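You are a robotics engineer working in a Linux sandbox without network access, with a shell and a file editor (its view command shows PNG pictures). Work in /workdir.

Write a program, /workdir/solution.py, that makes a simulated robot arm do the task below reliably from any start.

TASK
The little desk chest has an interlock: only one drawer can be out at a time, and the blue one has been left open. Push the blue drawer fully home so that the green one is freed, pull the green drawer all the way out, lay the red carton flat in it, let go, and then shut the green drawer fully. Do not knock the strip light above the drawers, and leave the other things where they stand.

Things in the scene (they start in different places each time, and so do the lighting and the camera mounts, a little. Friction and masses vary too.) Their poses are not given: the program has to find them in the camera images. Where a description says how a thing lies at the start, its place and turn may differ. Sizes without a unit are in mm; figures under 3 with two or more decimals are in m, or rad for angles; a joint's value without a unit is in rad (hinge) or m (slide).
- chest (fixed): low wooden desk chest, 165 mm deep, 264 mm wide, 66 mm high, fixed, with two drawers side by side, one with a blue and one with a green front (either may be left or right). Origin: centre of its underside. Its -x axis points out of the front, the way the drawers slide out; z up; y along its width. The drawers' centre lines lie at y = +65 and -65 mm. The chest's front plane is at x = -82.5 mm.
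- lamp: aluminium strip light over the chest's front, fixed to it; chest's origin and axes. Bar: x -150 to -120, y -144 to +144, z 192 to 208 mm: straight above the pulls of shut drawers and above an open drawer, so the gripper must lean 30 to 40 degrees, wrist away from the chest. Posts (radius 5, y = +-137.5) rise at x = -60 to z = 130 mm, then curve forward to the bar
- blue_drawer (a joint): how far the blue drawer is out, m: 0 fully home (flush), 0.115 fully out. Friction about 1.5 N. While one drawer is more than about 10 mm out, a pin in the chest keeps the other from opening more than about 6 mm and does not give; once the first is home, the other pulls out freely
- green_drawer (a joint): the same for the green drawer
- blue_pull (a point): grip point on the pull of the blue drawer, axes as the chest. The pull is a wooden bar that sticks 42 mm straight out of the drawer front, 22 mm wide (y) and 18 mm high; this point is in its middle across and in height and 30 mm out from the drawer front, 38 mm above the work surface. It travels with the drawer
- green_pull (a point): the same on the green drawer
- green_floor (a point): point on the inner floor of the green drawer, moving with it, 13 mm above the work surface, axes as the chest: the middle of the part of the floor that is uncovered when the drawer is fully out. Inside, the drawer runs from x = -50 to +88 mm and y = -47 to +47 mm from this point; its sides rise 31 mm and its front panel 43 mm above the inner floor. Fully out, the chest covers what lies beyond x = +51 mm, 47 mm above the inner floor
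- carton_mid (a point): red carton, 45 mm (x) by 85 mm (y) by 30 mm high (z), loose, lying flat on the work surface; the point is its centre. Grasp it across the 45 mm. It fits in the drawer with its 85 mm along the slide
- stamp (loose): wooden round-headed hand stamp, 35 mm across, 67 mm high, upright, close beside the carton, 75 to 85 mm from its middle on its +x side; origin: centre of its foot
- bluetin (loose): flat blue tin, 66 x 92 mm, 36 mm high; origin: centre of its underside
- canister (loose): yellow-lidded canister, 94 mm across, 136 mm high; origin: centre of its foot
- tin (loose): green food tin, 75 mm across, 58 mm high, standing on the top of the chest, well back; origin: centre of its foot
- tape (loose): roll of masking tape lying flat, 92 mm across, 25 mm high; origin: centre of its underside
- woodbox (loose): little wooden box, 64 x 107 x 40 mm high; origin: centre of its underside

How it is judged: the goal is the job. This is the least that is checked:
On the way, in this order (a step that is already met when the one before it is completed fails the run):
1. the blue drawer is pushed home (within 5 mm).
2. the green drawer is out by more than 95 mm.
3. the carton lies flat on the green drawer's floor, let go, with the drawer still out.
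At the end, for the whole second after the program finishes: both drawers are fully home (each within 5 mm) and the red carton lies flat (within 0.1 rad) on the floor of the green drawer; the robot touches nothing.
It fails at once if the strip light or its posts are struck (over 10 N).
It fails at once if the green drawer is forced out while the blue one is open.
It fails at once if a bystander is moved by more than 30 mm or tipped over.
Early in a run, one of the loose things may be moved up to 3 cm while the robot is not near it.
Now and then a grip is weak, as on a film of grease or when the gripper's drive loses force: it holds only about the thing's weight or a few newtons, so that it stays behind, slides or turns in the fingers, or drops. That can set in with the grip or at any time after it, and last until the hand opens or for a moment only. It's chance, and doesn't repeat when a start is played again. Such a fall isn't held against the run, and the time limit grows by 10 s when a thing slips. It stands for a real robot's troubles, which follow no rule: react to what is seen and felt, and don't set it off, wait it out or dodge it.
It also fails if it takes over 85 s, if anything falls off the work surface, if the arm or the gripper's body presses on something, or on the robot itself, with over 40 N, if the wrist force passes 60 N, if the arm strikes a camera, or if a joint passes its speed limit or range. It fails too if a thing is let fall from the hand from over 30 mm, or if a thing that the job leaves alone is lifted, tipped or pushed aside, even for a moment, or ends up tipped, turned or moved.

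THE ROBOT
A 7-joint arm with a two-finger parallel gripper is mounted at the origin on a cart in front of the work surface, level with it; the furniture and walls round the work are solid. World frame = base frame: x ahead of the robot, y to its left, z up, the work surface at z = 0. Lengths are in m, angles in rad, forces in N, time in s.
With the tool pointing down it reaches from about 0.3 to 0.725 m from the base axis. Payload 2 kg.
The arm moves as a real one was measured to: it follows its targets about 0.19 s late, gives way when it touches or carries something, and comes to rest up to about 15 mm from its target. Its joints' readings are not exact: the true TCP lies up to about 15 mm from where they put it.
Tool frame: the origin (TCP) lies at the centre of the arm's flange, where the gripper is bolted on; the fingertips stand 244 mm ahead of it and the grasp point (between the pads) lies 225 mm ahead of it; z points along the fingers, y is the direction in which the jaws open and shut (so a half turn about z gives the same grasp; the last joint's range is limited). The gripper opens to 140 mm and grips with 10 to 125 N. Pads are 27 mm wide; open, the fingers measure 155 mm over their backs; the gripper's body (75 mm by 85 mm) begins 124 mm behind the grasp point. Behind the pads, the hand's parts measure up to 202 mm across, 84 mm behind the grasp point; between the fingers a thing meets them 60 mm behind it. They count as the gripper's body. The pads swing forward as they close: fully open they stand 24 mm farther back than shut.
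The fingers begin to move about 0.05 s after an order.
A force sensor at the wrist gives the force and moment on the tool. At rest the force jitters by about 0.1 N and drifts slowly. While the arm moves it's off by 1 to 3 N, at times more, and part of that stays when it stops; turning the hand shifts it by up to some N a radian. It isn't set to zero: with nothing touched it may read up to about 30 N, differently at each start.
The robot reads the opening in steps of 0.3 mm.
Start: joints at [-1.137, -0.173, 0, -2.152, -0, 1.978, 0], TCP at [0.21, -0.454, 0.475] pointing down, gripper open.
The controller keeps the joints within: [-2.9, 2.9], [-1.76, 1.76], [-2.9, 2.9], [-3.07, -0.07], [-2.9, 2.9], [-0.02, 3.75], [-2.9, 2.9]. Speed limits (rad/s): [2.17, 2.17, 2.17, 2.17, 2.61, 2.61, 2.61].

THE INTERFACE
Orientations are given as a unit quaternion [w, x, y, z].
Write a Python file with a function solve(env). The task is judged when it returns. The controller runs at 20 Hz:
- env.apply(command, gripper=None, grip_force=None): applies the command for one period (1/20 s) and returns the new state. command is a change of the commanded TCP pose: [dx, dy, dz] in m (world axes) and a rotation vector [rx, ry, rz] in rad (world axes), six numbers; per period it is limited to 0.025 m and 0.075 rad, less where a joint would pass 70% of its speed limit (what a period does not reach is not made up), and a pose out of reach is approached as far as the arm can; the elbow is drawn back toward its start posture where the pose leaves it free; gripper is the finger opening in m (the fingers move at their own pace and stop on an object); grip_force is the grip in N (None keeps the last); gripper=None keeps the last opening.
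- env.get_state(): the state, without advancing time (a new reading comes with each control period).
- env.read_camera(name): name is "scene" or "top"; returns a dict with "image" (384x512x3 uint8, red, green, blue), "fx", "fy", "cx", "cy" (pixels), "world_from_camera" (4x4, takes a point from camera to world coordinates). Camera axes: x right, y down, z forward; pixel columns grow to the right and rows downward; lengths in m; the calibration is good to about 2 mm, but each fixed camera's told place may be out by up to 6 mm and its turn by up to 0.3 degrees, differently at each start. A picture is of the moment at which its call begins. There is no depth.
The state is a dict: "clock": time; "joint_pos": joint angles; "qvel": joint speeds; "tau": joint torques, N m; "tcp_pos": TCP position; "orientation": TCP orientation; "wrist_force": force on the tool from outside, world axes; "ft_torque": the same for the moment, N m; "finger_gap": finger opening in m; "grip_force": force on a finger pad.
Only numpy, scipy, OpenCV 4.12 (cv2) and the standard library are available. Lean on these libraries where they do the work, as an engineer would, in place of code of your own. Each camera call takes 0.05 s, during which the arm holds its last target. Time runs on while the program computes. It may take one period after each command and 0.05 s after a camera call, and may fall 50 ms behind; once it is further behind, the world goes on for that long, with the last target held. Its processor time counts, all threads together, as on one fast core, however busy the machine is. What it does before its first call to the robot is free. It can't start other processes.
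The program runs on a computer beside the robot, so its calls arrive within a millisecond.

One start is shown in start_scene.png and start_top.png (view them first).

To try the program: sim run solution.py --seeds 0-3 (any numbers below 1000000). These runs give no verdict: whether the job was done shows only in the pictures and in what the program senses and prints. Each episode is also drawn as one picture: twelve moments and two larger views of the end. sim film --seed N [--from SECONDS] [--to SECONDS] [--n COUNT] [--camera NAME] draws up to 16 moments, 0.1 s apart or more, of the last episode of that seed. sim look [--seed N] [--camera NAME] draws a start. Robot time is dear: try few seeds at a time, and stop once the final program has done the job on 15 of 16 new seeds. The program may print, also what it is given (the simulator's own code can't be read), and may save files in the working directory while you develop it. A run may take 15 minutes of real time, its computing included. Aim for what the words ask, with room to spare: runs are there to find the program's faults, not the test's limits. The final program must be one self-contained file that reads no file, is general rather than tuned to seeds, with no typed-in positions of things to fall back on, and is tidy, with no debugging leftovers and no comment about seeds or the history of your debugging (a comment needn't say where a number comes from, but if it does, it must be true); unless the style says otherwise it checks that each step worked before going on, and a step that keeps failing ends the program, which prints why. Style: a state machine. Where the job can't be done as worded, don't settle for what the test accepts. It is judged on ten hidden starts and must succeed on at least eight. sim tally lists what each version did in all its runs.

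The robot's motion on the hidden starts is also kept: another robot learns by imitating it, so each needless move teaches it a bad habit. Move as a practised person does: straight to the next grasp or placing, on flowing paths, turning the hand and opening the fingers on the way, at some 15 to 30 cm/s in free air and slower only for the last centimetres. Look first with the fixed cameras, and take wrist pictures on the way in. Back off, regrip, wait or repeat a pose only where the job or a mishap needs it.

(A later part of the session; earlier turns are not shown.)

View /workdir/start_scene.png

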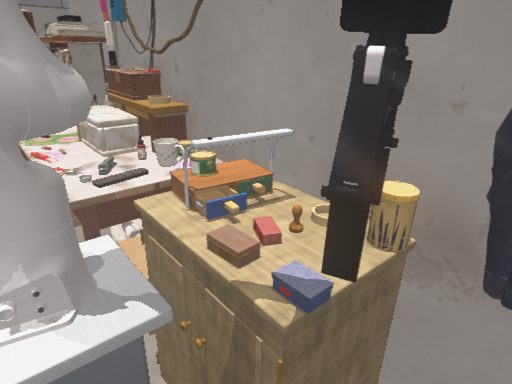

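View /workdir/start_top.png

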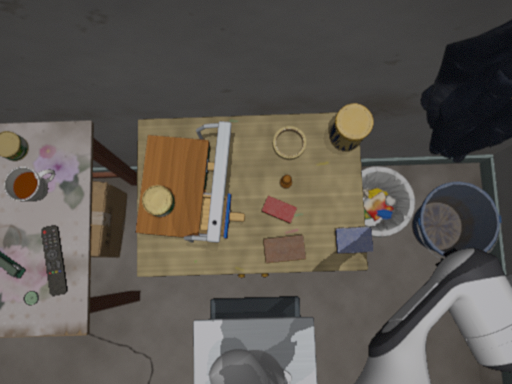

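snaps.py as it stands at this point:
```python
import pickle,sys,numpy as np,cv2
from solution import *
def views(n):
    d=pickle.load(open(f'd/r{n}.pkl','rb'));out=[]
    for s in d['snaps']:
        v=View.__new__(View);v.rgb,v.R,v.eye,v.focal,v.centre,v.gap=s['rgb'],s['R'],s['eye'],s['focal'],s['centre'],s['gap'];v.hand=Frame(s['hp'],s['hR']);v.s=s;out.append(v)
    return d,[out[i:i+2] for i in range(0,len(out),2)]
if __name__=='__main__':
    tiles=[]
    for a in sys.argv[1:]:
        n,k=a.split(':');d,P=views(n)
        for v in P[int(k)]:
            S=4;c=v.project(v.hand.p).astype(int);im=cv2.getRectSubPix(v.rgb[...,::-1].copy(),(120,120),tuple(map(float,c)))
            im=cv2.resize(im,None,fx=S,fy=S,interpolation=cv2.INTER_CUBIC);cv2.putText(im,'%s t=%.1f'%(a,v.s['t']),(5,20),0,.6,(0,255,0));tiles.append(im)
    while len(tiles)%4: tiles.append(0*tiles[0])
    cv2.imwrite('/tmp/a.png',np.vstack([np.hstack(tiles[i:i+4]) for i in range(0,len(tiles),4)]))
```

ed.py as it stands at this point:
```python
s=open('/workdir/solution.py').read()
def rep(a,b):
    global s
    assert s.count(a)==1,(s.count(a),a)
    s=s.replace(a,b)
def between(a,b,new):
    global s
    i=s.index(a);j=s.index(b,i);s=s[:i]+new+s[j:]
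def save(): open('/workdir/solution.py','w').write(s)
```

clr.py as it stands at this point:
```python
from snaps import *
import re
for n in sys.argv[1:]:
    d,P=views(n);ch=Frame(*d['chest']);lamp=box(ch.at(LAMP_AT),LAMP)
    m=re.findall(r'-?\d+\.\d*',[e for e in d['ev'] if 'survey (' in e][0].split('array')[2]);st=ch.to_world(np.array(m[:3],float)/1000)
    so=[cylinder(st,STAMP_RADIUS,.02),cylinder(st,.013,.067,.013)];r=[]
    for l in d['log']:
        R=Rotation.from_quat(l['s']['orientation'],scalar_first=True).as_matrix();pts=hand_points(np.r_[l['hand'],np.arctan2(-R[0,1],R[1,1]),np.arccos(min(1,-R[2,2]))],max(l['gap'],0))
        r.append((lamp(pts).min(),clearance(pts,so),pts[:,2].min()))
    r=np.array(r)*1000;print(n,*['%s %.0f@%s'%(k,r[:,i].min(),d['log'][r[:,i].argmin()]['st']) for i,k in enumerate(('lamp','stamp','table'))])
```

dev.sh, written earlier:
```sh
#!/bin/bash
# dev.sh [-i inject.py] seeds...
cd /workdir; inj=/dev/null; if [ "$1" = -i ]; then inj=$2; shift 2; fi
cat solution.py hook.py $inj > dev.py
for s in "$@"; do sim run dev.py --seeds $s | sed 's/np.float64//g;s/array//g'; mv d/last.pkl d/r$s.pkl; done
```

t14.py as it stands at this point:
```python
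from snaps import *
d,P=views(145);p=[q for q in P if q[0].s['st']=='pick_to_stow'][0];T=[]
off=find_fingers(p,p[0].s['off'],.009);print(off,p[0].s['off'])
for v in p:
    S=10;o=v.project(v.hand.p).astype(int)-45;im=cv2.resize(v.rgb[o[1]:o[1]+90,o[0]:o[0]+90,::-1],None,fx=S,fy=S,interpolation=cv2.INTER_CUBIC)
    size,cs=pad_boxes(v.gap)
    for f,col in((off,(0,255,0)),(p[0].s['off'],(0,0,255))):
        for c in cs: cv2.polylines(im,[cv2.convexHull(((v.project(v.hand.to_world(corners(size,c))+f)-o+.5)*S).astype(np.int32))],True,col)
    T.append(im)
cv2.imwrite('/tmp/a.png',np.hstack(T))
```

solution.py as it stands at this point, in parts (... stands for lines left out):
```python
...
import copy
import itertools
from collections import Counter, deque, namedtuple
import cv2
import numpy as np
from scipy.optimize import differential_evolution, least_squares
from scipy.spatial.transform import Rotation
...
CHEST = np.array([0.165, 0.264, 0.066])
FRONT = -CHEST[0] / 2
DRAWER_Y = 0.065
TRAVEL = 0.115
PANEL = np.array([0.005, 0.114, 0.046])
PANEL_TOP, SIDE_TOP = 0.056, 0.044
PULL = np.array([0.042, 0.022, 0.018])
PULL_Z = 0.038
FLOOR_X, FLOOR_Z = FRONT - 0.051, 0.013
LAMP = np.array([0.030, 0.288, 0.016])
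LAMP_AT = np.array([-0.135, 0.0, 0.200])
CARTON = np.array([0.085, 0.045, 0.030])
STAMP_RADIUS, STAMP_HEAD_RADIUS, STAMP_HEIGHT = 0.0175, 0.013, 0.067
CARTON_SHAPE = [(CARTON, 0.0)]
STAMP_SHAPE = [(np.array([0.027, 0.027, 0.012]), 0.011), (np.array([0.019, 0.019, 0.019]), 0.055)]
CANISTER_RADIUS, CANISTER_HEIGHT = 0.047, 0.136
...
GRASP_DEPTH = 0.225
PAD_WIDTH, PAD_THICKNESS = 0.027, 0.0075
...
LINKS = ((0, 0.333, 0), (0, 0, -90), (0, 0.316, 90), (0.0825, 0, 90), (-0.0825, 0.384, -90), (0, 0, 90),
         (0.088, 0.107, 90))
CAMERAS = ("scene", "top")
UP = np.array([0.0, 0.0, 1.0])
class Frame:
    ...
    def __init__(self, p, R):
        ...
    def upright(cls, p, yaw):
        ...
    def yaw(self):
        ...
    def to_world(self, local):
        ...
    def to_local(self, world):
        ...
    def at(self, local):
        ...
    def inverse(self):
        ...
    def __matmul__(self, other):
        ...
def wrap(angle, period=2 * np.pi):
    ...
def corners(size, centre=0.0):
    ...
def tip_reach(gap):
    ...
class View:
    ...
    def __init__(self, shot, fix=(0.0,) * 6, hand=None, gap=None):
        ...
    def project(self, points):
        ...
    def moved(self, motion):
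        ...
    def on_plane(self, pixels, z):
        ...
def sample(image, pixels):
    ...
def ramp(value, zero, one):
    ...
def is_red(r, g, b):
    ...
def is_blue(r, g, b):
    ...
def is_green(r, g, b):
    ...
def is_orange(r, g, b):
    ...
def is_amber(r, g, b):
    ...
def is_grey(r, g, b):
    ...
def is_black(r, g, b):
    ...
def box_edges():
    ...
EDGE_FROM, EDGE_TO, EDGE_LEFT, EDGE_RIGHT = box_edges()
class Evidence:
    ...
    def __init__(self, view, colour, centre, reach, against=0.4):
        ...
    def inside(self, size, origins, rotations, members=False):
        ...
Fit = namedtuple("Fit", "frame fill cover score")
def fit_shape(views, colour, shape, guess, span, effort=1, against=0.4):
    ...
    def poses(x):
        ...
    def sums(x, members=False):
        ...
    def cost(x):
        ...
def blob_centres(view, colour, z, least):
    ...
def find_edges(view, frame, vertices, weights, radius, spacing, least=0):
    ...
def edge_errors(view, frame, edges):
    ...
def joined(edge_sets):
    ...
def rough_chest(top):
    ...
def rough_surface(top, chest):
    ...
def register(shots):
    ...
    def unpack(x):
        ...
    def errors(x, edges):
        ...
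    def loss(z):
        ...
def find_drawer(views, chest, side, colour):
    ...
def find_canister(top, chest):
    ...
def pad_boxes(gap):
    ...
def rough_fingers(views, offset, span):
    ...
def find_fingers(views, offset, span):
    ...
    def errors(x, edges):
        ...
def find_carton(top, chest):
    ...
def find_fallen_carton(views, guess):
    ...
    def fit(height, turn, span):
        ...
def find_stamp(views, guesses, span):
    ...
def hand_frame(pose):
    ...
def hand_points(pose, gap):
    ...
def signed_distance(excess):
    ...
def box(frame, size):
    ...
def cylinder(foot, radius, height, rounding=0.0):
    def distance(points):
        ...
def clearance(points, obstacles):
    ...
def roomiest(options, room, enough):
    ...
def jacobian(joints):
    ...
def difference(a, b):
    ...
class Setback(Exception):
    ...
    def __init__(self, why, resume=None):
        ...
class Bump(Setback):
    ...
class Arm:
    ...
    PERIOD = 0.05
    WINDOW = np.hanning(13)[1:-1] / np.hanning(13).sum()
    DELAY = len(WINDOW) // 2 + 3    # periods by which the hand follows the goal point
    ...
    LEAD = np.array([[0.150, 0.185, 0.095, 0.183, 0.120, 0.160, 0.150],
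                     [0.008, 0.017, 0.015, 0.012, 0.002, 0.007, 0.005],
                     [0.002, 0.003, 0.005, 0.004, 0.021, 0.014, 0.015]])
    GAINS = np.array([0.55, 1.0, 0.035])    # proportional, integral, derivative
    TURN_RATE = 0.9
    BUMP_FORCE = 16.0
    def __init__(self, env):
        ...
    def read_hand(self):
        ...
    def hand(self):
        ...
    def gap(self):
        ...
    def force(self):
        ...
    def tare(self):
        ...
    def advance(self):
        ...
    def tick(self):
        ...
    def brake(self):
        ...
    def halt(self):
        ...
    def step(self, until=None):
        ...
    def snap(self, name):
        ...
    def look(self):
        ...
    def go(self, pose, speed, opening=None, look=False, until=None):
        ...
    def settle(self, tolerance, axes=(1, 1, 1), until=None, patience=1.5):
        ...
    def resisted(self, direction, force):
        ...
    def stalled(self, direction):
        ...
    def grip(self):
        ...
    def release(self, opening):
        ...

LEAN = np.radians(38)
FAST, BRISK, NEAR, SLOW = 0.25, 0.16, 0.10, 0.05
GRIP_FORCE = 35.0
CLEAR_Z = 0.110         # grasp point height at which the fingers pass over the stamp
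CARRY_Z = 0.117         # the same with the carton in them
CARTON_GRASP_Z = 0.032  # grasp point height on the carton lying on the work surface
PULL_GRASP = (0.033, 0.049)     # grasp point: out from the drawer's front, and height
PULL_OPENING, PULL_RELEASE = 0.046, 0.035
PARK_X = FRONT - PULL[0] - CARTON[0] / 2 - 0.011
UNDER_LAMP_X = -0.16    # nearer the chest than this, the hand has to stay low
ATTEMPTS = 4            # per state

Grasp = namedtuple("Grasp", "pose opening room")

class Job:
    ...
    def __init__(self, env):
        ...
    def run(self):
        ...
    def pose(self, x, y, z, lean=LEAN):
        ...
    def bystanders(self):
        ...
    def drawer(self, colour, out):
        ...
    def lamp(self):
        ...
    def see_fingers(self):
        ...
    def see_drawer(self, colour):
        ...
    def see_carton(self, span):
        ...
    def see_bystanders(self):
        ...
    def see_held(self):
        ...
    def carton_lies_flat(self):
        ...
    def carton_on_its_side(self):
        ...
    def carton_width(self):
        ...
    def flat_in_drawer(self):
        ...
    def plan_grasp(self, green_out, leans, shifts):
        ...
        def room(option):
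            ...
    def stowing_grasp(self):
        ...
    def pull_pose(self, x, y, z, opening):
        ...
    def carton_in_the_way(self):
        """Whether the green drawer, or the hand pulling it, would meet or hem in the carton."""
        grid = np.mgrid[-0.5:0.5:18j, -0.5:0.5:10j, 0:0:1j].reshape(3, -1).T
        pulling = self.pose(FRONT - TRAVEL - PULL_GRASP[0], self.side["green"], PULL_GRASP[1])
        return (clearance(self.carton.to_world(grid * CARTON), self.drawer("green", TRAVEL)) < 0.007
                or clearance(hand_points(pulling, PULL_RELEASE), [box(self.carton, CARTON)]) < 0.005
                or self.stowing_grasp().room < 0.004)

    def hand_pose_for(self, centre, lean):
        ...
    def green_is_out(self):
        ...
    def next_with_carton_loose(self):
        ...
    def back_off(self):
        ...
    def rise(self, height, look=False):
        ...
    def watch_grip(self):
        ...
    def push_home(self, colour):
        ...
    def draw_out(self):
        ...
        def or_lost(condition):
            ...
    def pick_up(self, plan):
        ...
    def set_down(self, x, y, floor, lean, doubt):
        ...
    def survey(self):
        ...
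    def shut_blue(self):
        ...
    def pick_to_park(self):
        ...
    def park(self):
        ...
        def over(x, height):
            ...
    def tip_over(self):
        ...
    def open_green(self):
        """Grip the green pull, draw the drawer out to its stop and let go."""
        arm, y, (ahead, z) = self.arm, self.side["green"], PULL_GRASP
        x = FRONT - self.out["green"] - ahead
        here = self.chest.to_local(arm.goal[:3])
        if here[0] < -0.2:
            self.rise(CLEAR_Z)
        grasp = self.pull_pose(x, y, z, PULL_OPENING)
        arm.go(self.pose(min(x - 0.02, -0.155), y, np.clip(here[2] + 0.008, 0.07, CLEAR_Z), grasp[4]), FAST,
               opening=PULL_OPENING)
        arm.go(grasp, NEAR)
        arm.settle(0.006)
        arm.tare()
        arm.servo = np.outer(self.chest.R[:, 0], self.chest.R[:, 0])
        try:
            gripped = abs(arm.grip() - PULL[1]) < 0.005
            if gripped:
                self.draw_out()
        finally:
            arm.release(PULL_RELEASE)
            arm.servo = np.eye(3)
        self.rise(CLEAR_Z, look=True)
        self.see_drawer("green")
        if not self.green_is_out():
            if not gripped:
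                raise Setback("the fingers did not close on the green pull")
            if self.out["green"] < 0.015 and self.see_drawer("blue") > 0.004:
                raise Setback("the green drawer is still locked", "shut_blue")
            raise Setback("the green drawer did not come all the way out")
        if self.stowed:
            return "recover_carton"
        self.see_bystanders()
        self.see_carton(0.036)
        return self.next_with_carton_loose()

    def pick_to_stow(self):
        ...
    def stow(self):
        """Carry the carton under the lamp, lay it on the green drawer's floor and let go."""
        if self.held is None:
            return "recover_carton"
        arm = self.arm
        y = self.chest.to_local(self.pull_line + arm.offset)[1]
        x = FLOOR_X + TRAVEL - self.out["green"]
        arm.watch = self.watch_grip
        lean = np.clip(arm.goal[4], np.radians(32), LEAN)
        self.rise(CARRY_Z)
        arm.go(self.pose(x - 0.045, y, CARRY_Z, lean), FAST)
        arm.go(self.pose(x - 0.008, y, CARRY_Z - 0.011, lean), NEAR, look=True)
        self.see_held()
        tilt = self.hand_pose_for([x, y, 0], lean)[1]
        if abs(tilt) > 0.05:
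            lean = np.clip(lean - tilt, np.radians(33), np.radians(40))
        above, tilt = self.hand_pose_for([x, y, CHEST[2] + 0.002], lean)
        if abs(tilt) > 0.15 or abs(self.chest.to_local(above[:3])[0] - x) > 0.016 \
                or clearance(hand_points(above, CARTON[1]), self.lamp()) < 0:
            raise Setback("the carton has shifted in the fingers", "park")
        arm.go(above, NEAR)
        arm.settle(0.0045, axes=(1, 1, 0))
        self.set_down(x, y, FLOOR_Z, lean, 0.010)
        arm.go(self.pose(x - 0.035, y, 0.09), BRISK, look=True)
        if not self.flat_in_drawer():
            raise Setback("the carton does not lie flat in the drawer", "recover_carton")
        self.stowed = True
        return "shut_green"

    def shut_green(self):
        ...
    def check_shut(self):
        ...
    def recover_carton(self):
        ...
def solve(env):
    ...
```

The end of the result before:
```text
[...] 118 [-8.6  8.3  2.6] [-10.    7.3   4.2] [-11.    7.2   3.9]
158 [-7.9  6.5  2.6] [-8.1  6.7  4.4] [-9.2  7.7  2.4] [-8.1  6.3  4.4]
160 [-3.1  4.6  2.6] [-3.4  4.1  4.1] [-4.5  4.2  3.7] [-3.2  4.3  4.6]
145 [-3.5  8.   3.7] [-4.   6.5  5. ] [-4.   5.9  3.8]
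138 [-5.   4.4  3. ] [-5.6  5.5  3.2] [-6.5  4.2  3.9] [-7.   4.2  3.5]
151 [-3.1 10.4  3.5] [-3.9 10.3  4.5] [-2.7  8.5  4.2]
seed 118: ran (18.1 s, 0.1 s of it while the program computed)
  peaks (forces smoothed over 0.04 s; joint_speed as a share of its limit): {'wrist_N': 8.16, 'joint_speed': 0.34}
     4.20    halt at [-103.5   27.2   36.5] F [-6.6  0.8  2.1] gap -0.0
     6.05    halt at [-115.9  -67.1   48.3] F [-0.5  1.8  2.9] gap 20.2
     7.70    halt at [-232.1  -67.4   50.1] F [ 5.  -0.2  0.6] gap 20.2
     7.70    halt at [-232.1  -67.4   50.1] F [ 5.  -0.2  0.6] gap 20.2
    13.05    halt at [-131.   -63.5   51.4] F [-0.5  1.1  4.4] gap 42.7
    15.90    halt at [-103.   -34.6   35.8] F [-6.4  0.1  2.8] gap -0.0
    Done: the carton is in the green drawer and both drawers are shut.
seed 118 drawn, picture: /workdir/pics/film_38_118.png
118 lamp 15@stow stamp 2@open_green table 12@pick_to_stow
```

```bash
cd /workdir; export OPENBLAS_NUM_THREADS=1; cat > t15.py <<'E'
from snaps import *
np.set_printoptions(precision=0,suppress=True,linewidth=200)
d,P=views(118);ch=Frame(*d['chest']);lamp=box(ch.at(LAMP_AT),LAMP);st=ch.to_world([-.2651,-.0854,0]);so=[cylinder(st,.013,.067,.013)]
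for l in d['log'][::3]:
    if not(6<l['t']<9 or 11<l['t']<13.3):continue
    R=Rotation.from_quat(l['s']['orientation'],scalar_first=True).as_matrix();le=np.arccos(-R[2,2]);pts=hand_points(np.r_[l['hand'],np.arctan2(-R[0,1],R[1,1]),le],max(l['gap'],0))
    print('%.2f'%l['t'],ch.to_local(l['hand'])*1000,'lean %.0f goal %.0f gap %.0f lamp %.0f stamp %.0f'%(np.degrees(le),np.degrees(l['goal'][4]),l['gap']*1000,lamp(pts).min()*1000,clearance(pts,so)*1000))
print(*[e for e in d['ev'] if 'pick_up' in e or 'held' in e],sep='\n')
E
python3 t15.py; sim tally | tail -3
```

```text
6.10 [-116.  -67.   48.] lean 38 goal 37 gap 20 lamp 25 stamp 75
6.25 [-116.  -67.   48.] lean 38 goal 34 gap 20 lamp 25 stamp 75
6.40 [-119.  -67.   48.] lean 38 goal 31 gap 20 lamp 27 stamp 75
6.55 [-133.  -67.   49.] lean 36 goal 28 gap 20 lamp 36 stamp 73
6.70 [-152.  -67.   49.] lean 33 goal 25 gap 20 lamp 48 stamp 61
6.85 [-171.  -68.   49.] lean 30 goal 22 gap 20 lamp 59 stamp 49
7.00 [-190.  -68.   50.] lean 27 goal 22 gap 20 lamp 70 stamp 36
7.15 [-208.  -68.   50.] lean 25 goal 22 gap 20 lamp 82 stamp 24
7.30 [-220.  -67.   50.] lean 23 goal 22 gap 20 lamp 91 stamp 13
7.45 [-228.  -67.   50.] lean 23 goal 22 gap 20 lamp 98 stamp 6
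7.60 [-232.  -67.   50.] lean 23 goal 22 gap 20 lamp 102 stamp 2
7.75 [-232.  -67.   50.] lean 23 goal 22 gap 20 lamp 102 stamp 2
7.90 [-231.  -67.   50.] lean 23 goal 22 gap 30 lamp 101 stamp 3
8.05 [-231.  -68.   50.] lean 23 goal 22 gap 35 lamp 101 stamp 3
8.30 [-233.  -71.   59.] lean 22 goal 24 gap 35 lamp 102 stamp 5
8.45 [-233.  -73.   85.] lean 22 goal 28 gap 35 lamp 98 stamp 16
8.60 [-233.  -65.  108.] lean 23 goal 33 gap 35 lamp 92 stamp 29
8.75 [-243.  -45.  108.] lean 27 goal 38 gap 58 lamp 104 stamp 24
8.95 [-260.  -17.  100.] lean 33 goal 38 gap 68 lamp 126 stamp 25
11.10 [-253.  -19.  115.] lean 38 goal 38 gap 43 lamp 113 stamp 42
11.25 [-225.  -32.  117.] lean 38 goal 38 gap 43 lamp 91 stamp 48
11.45 [-189.  -57.  118.] lean 38 goal 38 gap 43 lamp 60 stamp 72
11.65 [-163.  -66.  114.] lean 38 goal 36 gap 43 lamp 40 stamp 91
11.80 [-149.  -67.  109.] lean 38 goal 35 gap 43 lamp 32 stamp 97
11.95 [-139.  -69.  103.] lean 37 goal 35 gap 43 lamp 26 stamp 100
12.10 [-132.  -69.  102.] lean 36 goal 35 gap 43 lamp 19 stamp 106
12.25 [-128.  -68.  103.] lean 36 goal 35 gap 43 lamp 15 stamp 110
12.40 [-130.  -67.  102.] lean 35 goal 35 gap 43 lamp 17 stamp 108
12.55 [-131.  -64.   93.] lean 35 goal 35 gap 43 lamp 22 stamp 101
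12.70 [-131.  -62.   77.] lean 35 goal 35 gap 43 lamp 28 stamp 92
12.85 [-130.  -63.   62.] lean 35 goal 35 gap 43 lamp 28 stamp 84
13.00 [-131.  -63.   53.] lean 35 goal 35 gap 43 lamp 30 stamp 79
13.15 [-131.  -64.   51.] lean 35 goal 35 gap 53 lamp 30 stamp 77
10.15    pick_up ('held', array([10.8, -0.1, 16.2]), 'room', np.float64(16.3), 'lean', 38) [357ms]
11.55    see_held (array([14.9,  0. , 16.7]), np.float64(3.1)) [59ms]
version 20, dev.py: 4 runs, on seeds 138,145,151,160; peak wrist force 10 N, highest fall 0 mm, largest shift of a thing to be left alone 0 mm
version 21, dev.py: 1 runs, on seeds 118; peak wrist force 8 N, highest fall 0 mm, largest shift of a thing to be left alone 0 mm
The program as it stands hasn't run.
```

```bash
cd /workdir; python3 - <<'E'
from ed import *
rep('''PULL_GRASP = (0.033, 0.049)     # grasp point: out from the drawer's front, and height
''','''PULL_GRASP_Z = 0.049    # grasp point height on a pull
PULL_GRASP_OUT = (0.033, 0.027)     # its distance from the drawer's front: usual, and when cramped
''')
rep('''FRONT - TRAVEL - PULL_GRASP[0], self.side["green"], PULL_GRASP[1])''','''FRONT - TRAVEL - PULL_GRASP_OUT[0], self.side["green"], PULL_GRASP_Z)''')
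rep('''        arm, y, (ahead, z) = self.arm, self.side["green"], PULL_GRASP
''','''        arm, y, z = self.arm, self.side["green"], PULL_GRASP_Z

        def room_when_out(ahead):
            pose = self.pull_pose(FRONT - TRAVEL - ahead, y, z, PULL_RELEASE)
            return clearance(hand_points(pose, PULL_RELEASE), self.bystanders())

        ahead, _ = roomiest(PULL_GRASP_OUT, room_when_out, 0.007)
''')
rep('''        if abs(tilt) > 0.05:
            lean = np.clip(lean - tilt, np.radians(33), np.radians(40))''','''        if abs(tilt) > 0.08:
            lean = np.clip(lean - tilt, min(lean, np.radians(35)), np.radians(40))''')
save()
E
./dev.sh 118 | grep "seed\|peaks\|halt\|Done\|:  *the\|Giv"; python3 clr.py 118; sim run solution.py --seeds 2001-2004
```

```text
seed 118: ran (18.21 s, 0.11 s of it while the program computed)
  peaks (forces smoothed over 0.04 s; joint_speed as a share of its limit): {'wrist_N': 8.15, 'joint_speed': 0.34}
     4.21    halt at [-103.4   27.2   36.5] F [-7.   0.6  2.4] gap -0.0
     6.11    halt at [-109.9  -67.2   48.6] F [-0.4  1.7  3.1] gap 20.2
     7.76    halt at [-226.2  -67.6   50. ] F [ 5.  -0.6  0.7] gap 20.2
     7.76    halt at [-226.2  -67.6   50. ] F [ 5.  -0.6  0.7] gap 20.2
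    13.16    halt at [-132.   -63.6   46.1] F [0.  1.9 6.3] gap 43.6
    16.01    halt at [-102.9  -34.6   35.6] F [-6.5 -0.7  1.8] gap -0.0
    Done: the carton is in the green drawer and both drawers are shut.
seed 118 drawn, picture: /workdir/pics/film_39_118.png
118 lamp 18@shut_green stamp 8@open_green table 11@pick_to_stow
seed 2001: ran (18.1 s, 0.1 s of it while the program computed)
  peaks (forces smoothed over 0.04 s; joint_speed as a share of its limit): {'wrist_N': 8.31, 'joint_speed': 0.35}
  printed:
    Done: the carton is in the green drawer and both drawers are shut.
seed 2002: ran (18.66 s, 0.11 s of it while the program computed)
  peaks (forces smoothed over 0.04 s; joint_speed as a share of its limit): {'wrist_N': 8.81, 'joint_speed': 0.48}
  printed:
    Done: the carton is in the green drawer and both drawers are shut.
seed 2003: ran (18.47 s, 0.07 s of it while the program computed)
  peaks (forces smoothed over 0.04 s; joint_speed as a share of its limit): {'wrist_N': 13.14, 'joint_speed': 0.38}
  printed:
    Done: the carton is in the green drawer and both drawers are shut.
seed 2004: ran (23.26 s, 0.06 s of it while the program computed)
  peaks (forces smoothed over 0.04 s; joint_speed as a share of its limit): {'wrist_N': 7.92, 'joint_speed': 0.45}
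  printed:
    Done: the carton is in the green drawer and both drawers are shut.
seed 2001 drawn, picture: /workdir/pics/film_43_2001.png
seed 2002 drawn, picture: /workdir/pics/film_43_2002.png
seed 2003 drawn, picture: /workdir/pics/film_43_2003.png
seed 2004 drawn, picture: /workdir/pics/film_43_2004.png
4 run
```

View /workdir/pics/film_43_2004.png

```bash
cd /workdir; sim run solution.py --seeds 2005-2010 | grep -v "printed\|drawn"; sim tally | tail -2
```

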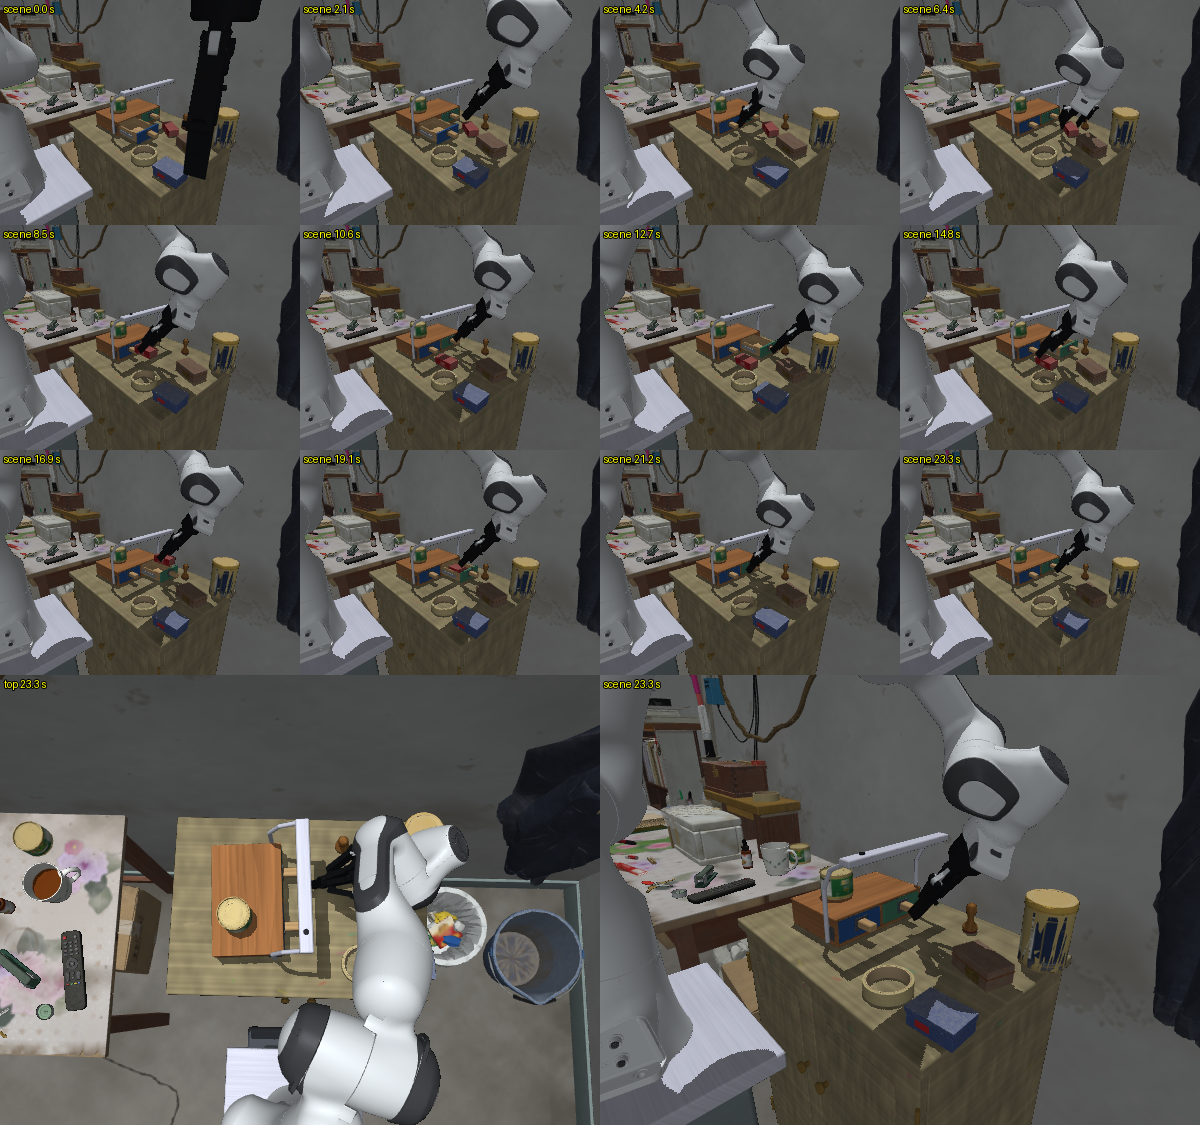

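```text
seed 2005: ran (18.28 s, 0.18 s of it while the program computed)
  peaks (forces smoothed over 0.04 s; joint_speed as a share of its limit): {'wrist_N': 9.06, 'joint_speed': 0.35}
    Done: the carton is in the green drawer and both drawers are shut.
seed 2006: ran (19.5 s, 0.1 s of it while the program computed)
  peaks (forces smoothed over 0.04 s; joint_speed as a share of its limit): {'wrist_N': 8.6, 'joint_speed': 0.37}
    Done: the carton is in the green drawer and both drawers are shut.
seed 2007: ran (24.01 s, 0.11 s of it while the program computed)
  peaks (forces smoothed over 0.04 s; joint_speed as a share of its limit): {'wrist_N': 8.6, 'joint_speed': 0.39}
    Done: the carton is in the green drawer and both drawers are shut.
seed 2008: ran (18.63 s, 0.13 s of it while the program computed)
  peaks (forces smoothed over 0.04 s; joint_speed as a share of its limit): {'wrist_N': 11.09, 'joint_speed': 0.35}
    Done: the carton is in the green drawer and both drawers are shut.
seed 2009: ran (18.68 s, 0.08 s of it while the program computed)
  peaks (forces smoothed over 0.04 s; joint_speed as a share of its limit): {'wrist_N': 8.31, 'joint_speed': 0.35}
    Done: the carton is in the green drawer and both drawers are shut.
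seed 2010: ran (18.43 s, 0.08 s of it while the program computed)
  peaks (forces smoothed over 0.04 s; joint_speed as a share of its limit): {'wrist_N': 10.42, 'joint_speed': 0.33}
    Done: the carton is in the green drawer and both drawers are shut.
6 run
version 22, dev.py: 1 runs, on seeds 118; peak wrist force 8 N, highest fall 0 mm, largest shift of a thing to be left alone 0 mm
version 23, solution.py as it stands: 10 runs, on seeds 2001-2010; peak wrist force 13 N, highest fall 0 mm, largest shift of a thing to be left alone 0 mm
```

```bash
cd /workdir; sim run solution.py --seeds 2011-2016 | grep -v "printed\|drawn"; sim tally | tail -1; python3 - <<'E'
import cv2,glob,numpy as np
E_,M=[],[]
for s in range(2001,2017):
    im=cv2.imread(glob.glob(f'pics/film_*_{s}.png')[0]);e=cv2.resize(im[800:1060,730:1110],(456,312),interpolation=cv2.INTER_CUBIC)
    cv2.putText(e,str(s),(5,20),0,.7,(0,255,0),2);E_.append(e)
    m=cv2.resize(np.hstack([im[520:630,370:490],im[520:630,670:790]]),(456,209),interpolation=cv2.INTER_CUBIC);cv2.putText(m,str(s),(5,20),0,.7,(0,255,0),2);M.append(m)
cv2.imwrite('/tmp/a.png',np.vstack([np.hstack(E_[i:i+4]) for i in range(0,16,4)]+[np.hstack(M[i:i+4]) for i in range(0,16,4)]))
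E
grep -n -i "seed\|debug\|open(\|pickle" solution.py; sed -n 1,55p solution.py
```

View /tmp/a.png

```text
seed 2011: ran (24.37 s, 0.12 s of it while the program computed)
  peaks (forces smoothed over 0.04 s; joint_speed as a share of its limit): {'wrist_N': 8.46, 'joint_speed': 0.43}
    Done: the carton is in the green drawer and both drawers are shut.
seed 2012: ran (18.95 s, 0.1 s of it while the program computed)
  peaks (forces smoothed over 0.04 s; joint_speed as a share of its limit): {'wrist_N': 9.29, 'joint_speed': 0.34}
    Done: the carton is in the green drawer and both drawers are shut.
seed 2013: ran (26.72 s, 0.38 s of it while the program computed)
  peaks (forces smoothed over 0.04 s; joint_speed as a share of its limit): {'wrist_N': 8.99, 'joint_speed': 0.43}
    stow: the carton slipped out of the fingers
    Done: the carton is in the green drawer and both drawers are shut.
seed 2014: ran (23.85 s, 0.25 s of it while the program computed)
  peaks (forces smoothed over 0.04 s; joint_speed as a share of its limit): {'wrist_N': 8.23, 'joint_speed': 0.4}
    Done: the carton is in the green drawer and both drawers are shut.
seed 2015: ran (18.5 s, 0.15 s of it while the program computed)
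  peaks (forces smoothed over 0.04 s; joint_speed as a share of its limit): {'wrist_N': 8.18, 'joint_speed': 0.38}
    Done: the carton is in the green drawer and both drawers are shut.
seed 2016: ran (19.7 s)
  peaks (forces smoothed over 0.04 s; joint_speed as a share of its limit): {'wrist_N': 11.25, 'joint_speed': 0.33}
    Done: the carton is in the green drawer and both drawers are shut.
6 run
version 23, solution.py as it stands: 16 runs, on seeds 2001-2016; peak wrist force 13 N, highest fall 0 mm, largest shift of a thing to be left alone 0 mm
247:                                  vectorized=True, updating="deferred", seed=0).x[:, None]
"""Shut the blue drawer, open the green one, lay the red carton in it and shut it again.

Both fixed cameras are first registered to the chest. The fingertips are measured in the same
pictures on each approach, which cancels the errors of the cameras' poses and the joint readings.
"""
import copy
import itertools
from collections import Counter, deque, namedtuple

import cv2
import numpy as np
from scipy.optimize import differential_evolution, least_squares
from scipy.spatial.transform import Rotation

cv2.setNumThreads(1)

# Sizes in m. Chest frame: x into the chest, y along its width, z up.
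CHEST = np.array([0.165, 0.264, 0.066])
FRONT = -CHEST[0] / 2
DRAWER_Y = 0.065
TRAVEL = 0.115
PANEL = np.array([0.005, 0.114, 0.046])
PANEL_TOP, SIDE_TOP = 0.056, 0.044
PULL = np.array([0.042, 0.022, 0.018])
PULL_Z = 0.038
FLOOR_X, FLOOR_Z = FRONT - 0.051, 0.013
LAMP = np.array([0.030, 0.288, 0.016])
LAMP_AT = np.array([-0.135, 0.0, 0.200])
CARTON = np.array([0.085, 0.045, 0.030])
STAMP_RADIUS, STAMP_HEAD_RADIUS, STAMP_HEIGHT = 0.0175, 0.013, 0.067
CARTON_SHAPE = [(CARTON, 0.0)]
STAMP_SHAPE = [(np.array([0.027, 0.027, 0.012]), 0.011), (np.array([0.019, 0.019, 0.019]), 0.055)]
CANISTER_RADIUS, CANISTER_HEIGHT = 0.047, 0.136

# The hand, in the tool frame.
GRASP_DEPTH = 0.225
PAD_WIDTH, PAD_THICKNESS = 0.027, 0.0075

# The arm's links as modified Denavit-Hartenberg rows: a, d, alpha in degrees.
LINKS = ((0, 0.333, 0), (0, 0, -90), (0, 0.316, 90), (0.0825, 0, 90), (-0.0825, 0.384, -90), (0, 0, 90),
         (0.088, 0.107, 90))

CAMERAS = ("scene", "top")
UP = np.array([0.0, 0.0, 1.0])


# ---------------------------------------------------------------- geometry

class Frame:
    """A rigid pose: origin p and rotation matrix R."""

    def __init__(self, p, R):
        self.p, self.R = np.asarray(p, float), R

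    @classmethod
```

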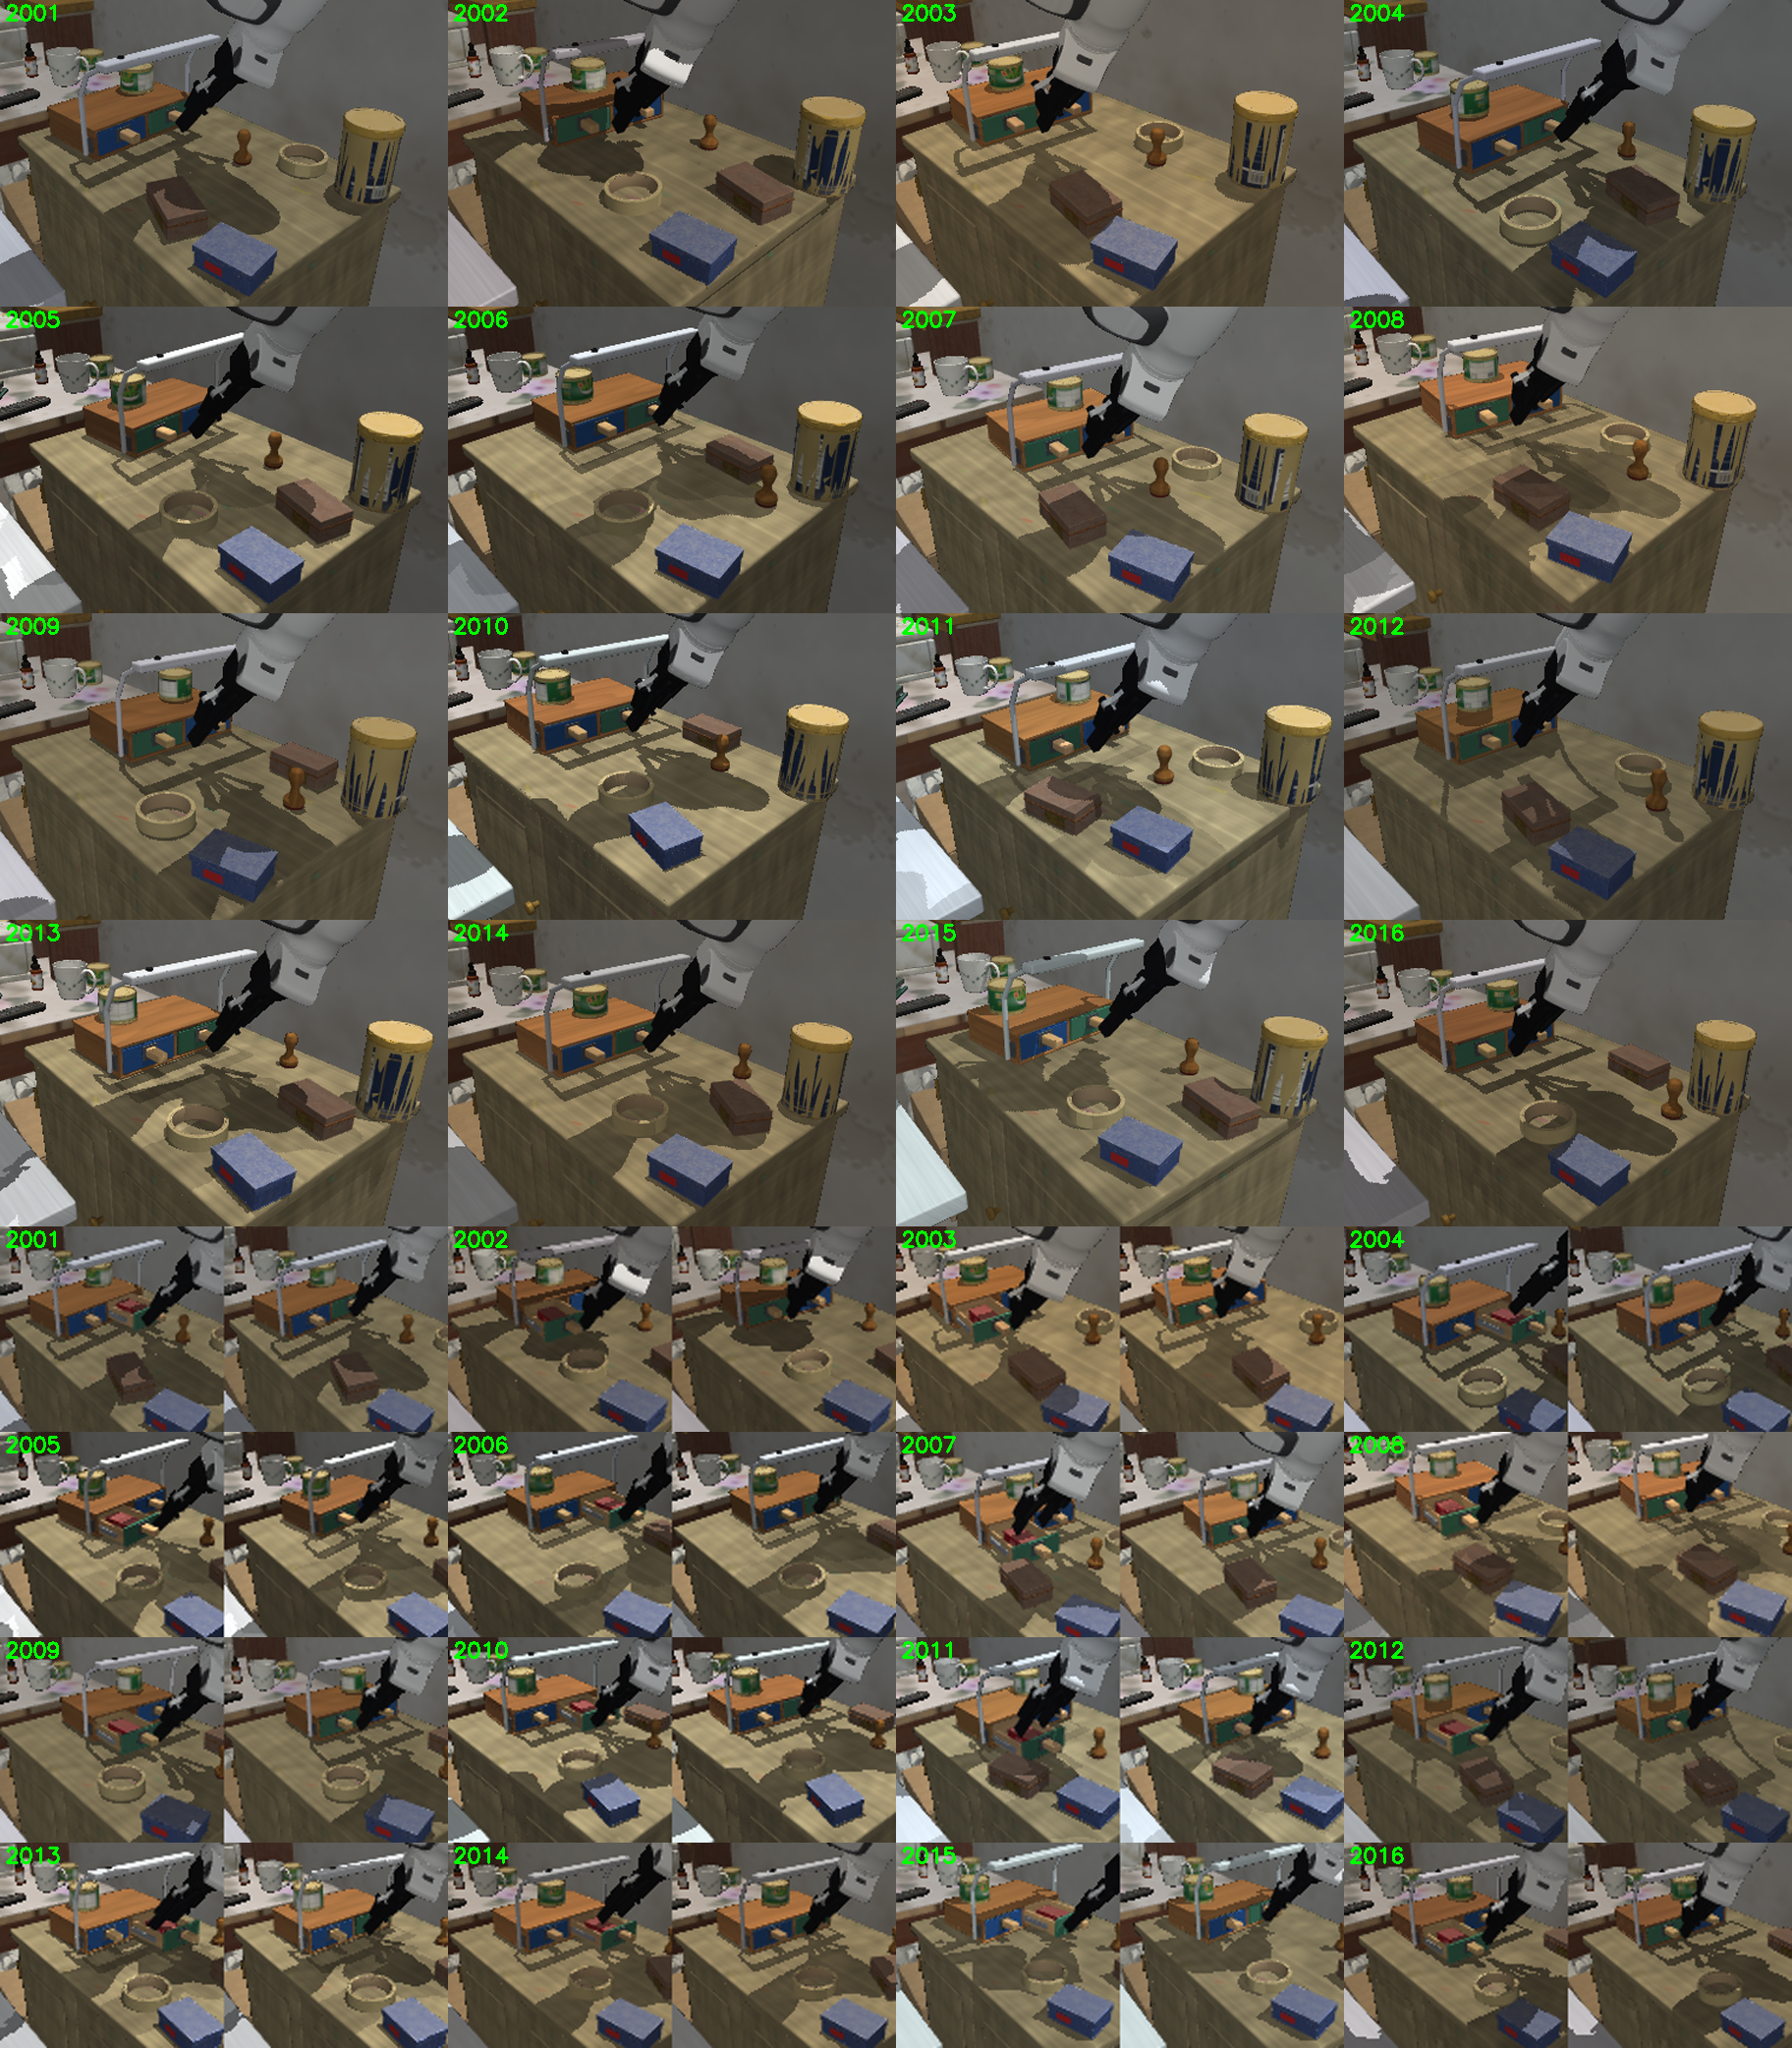

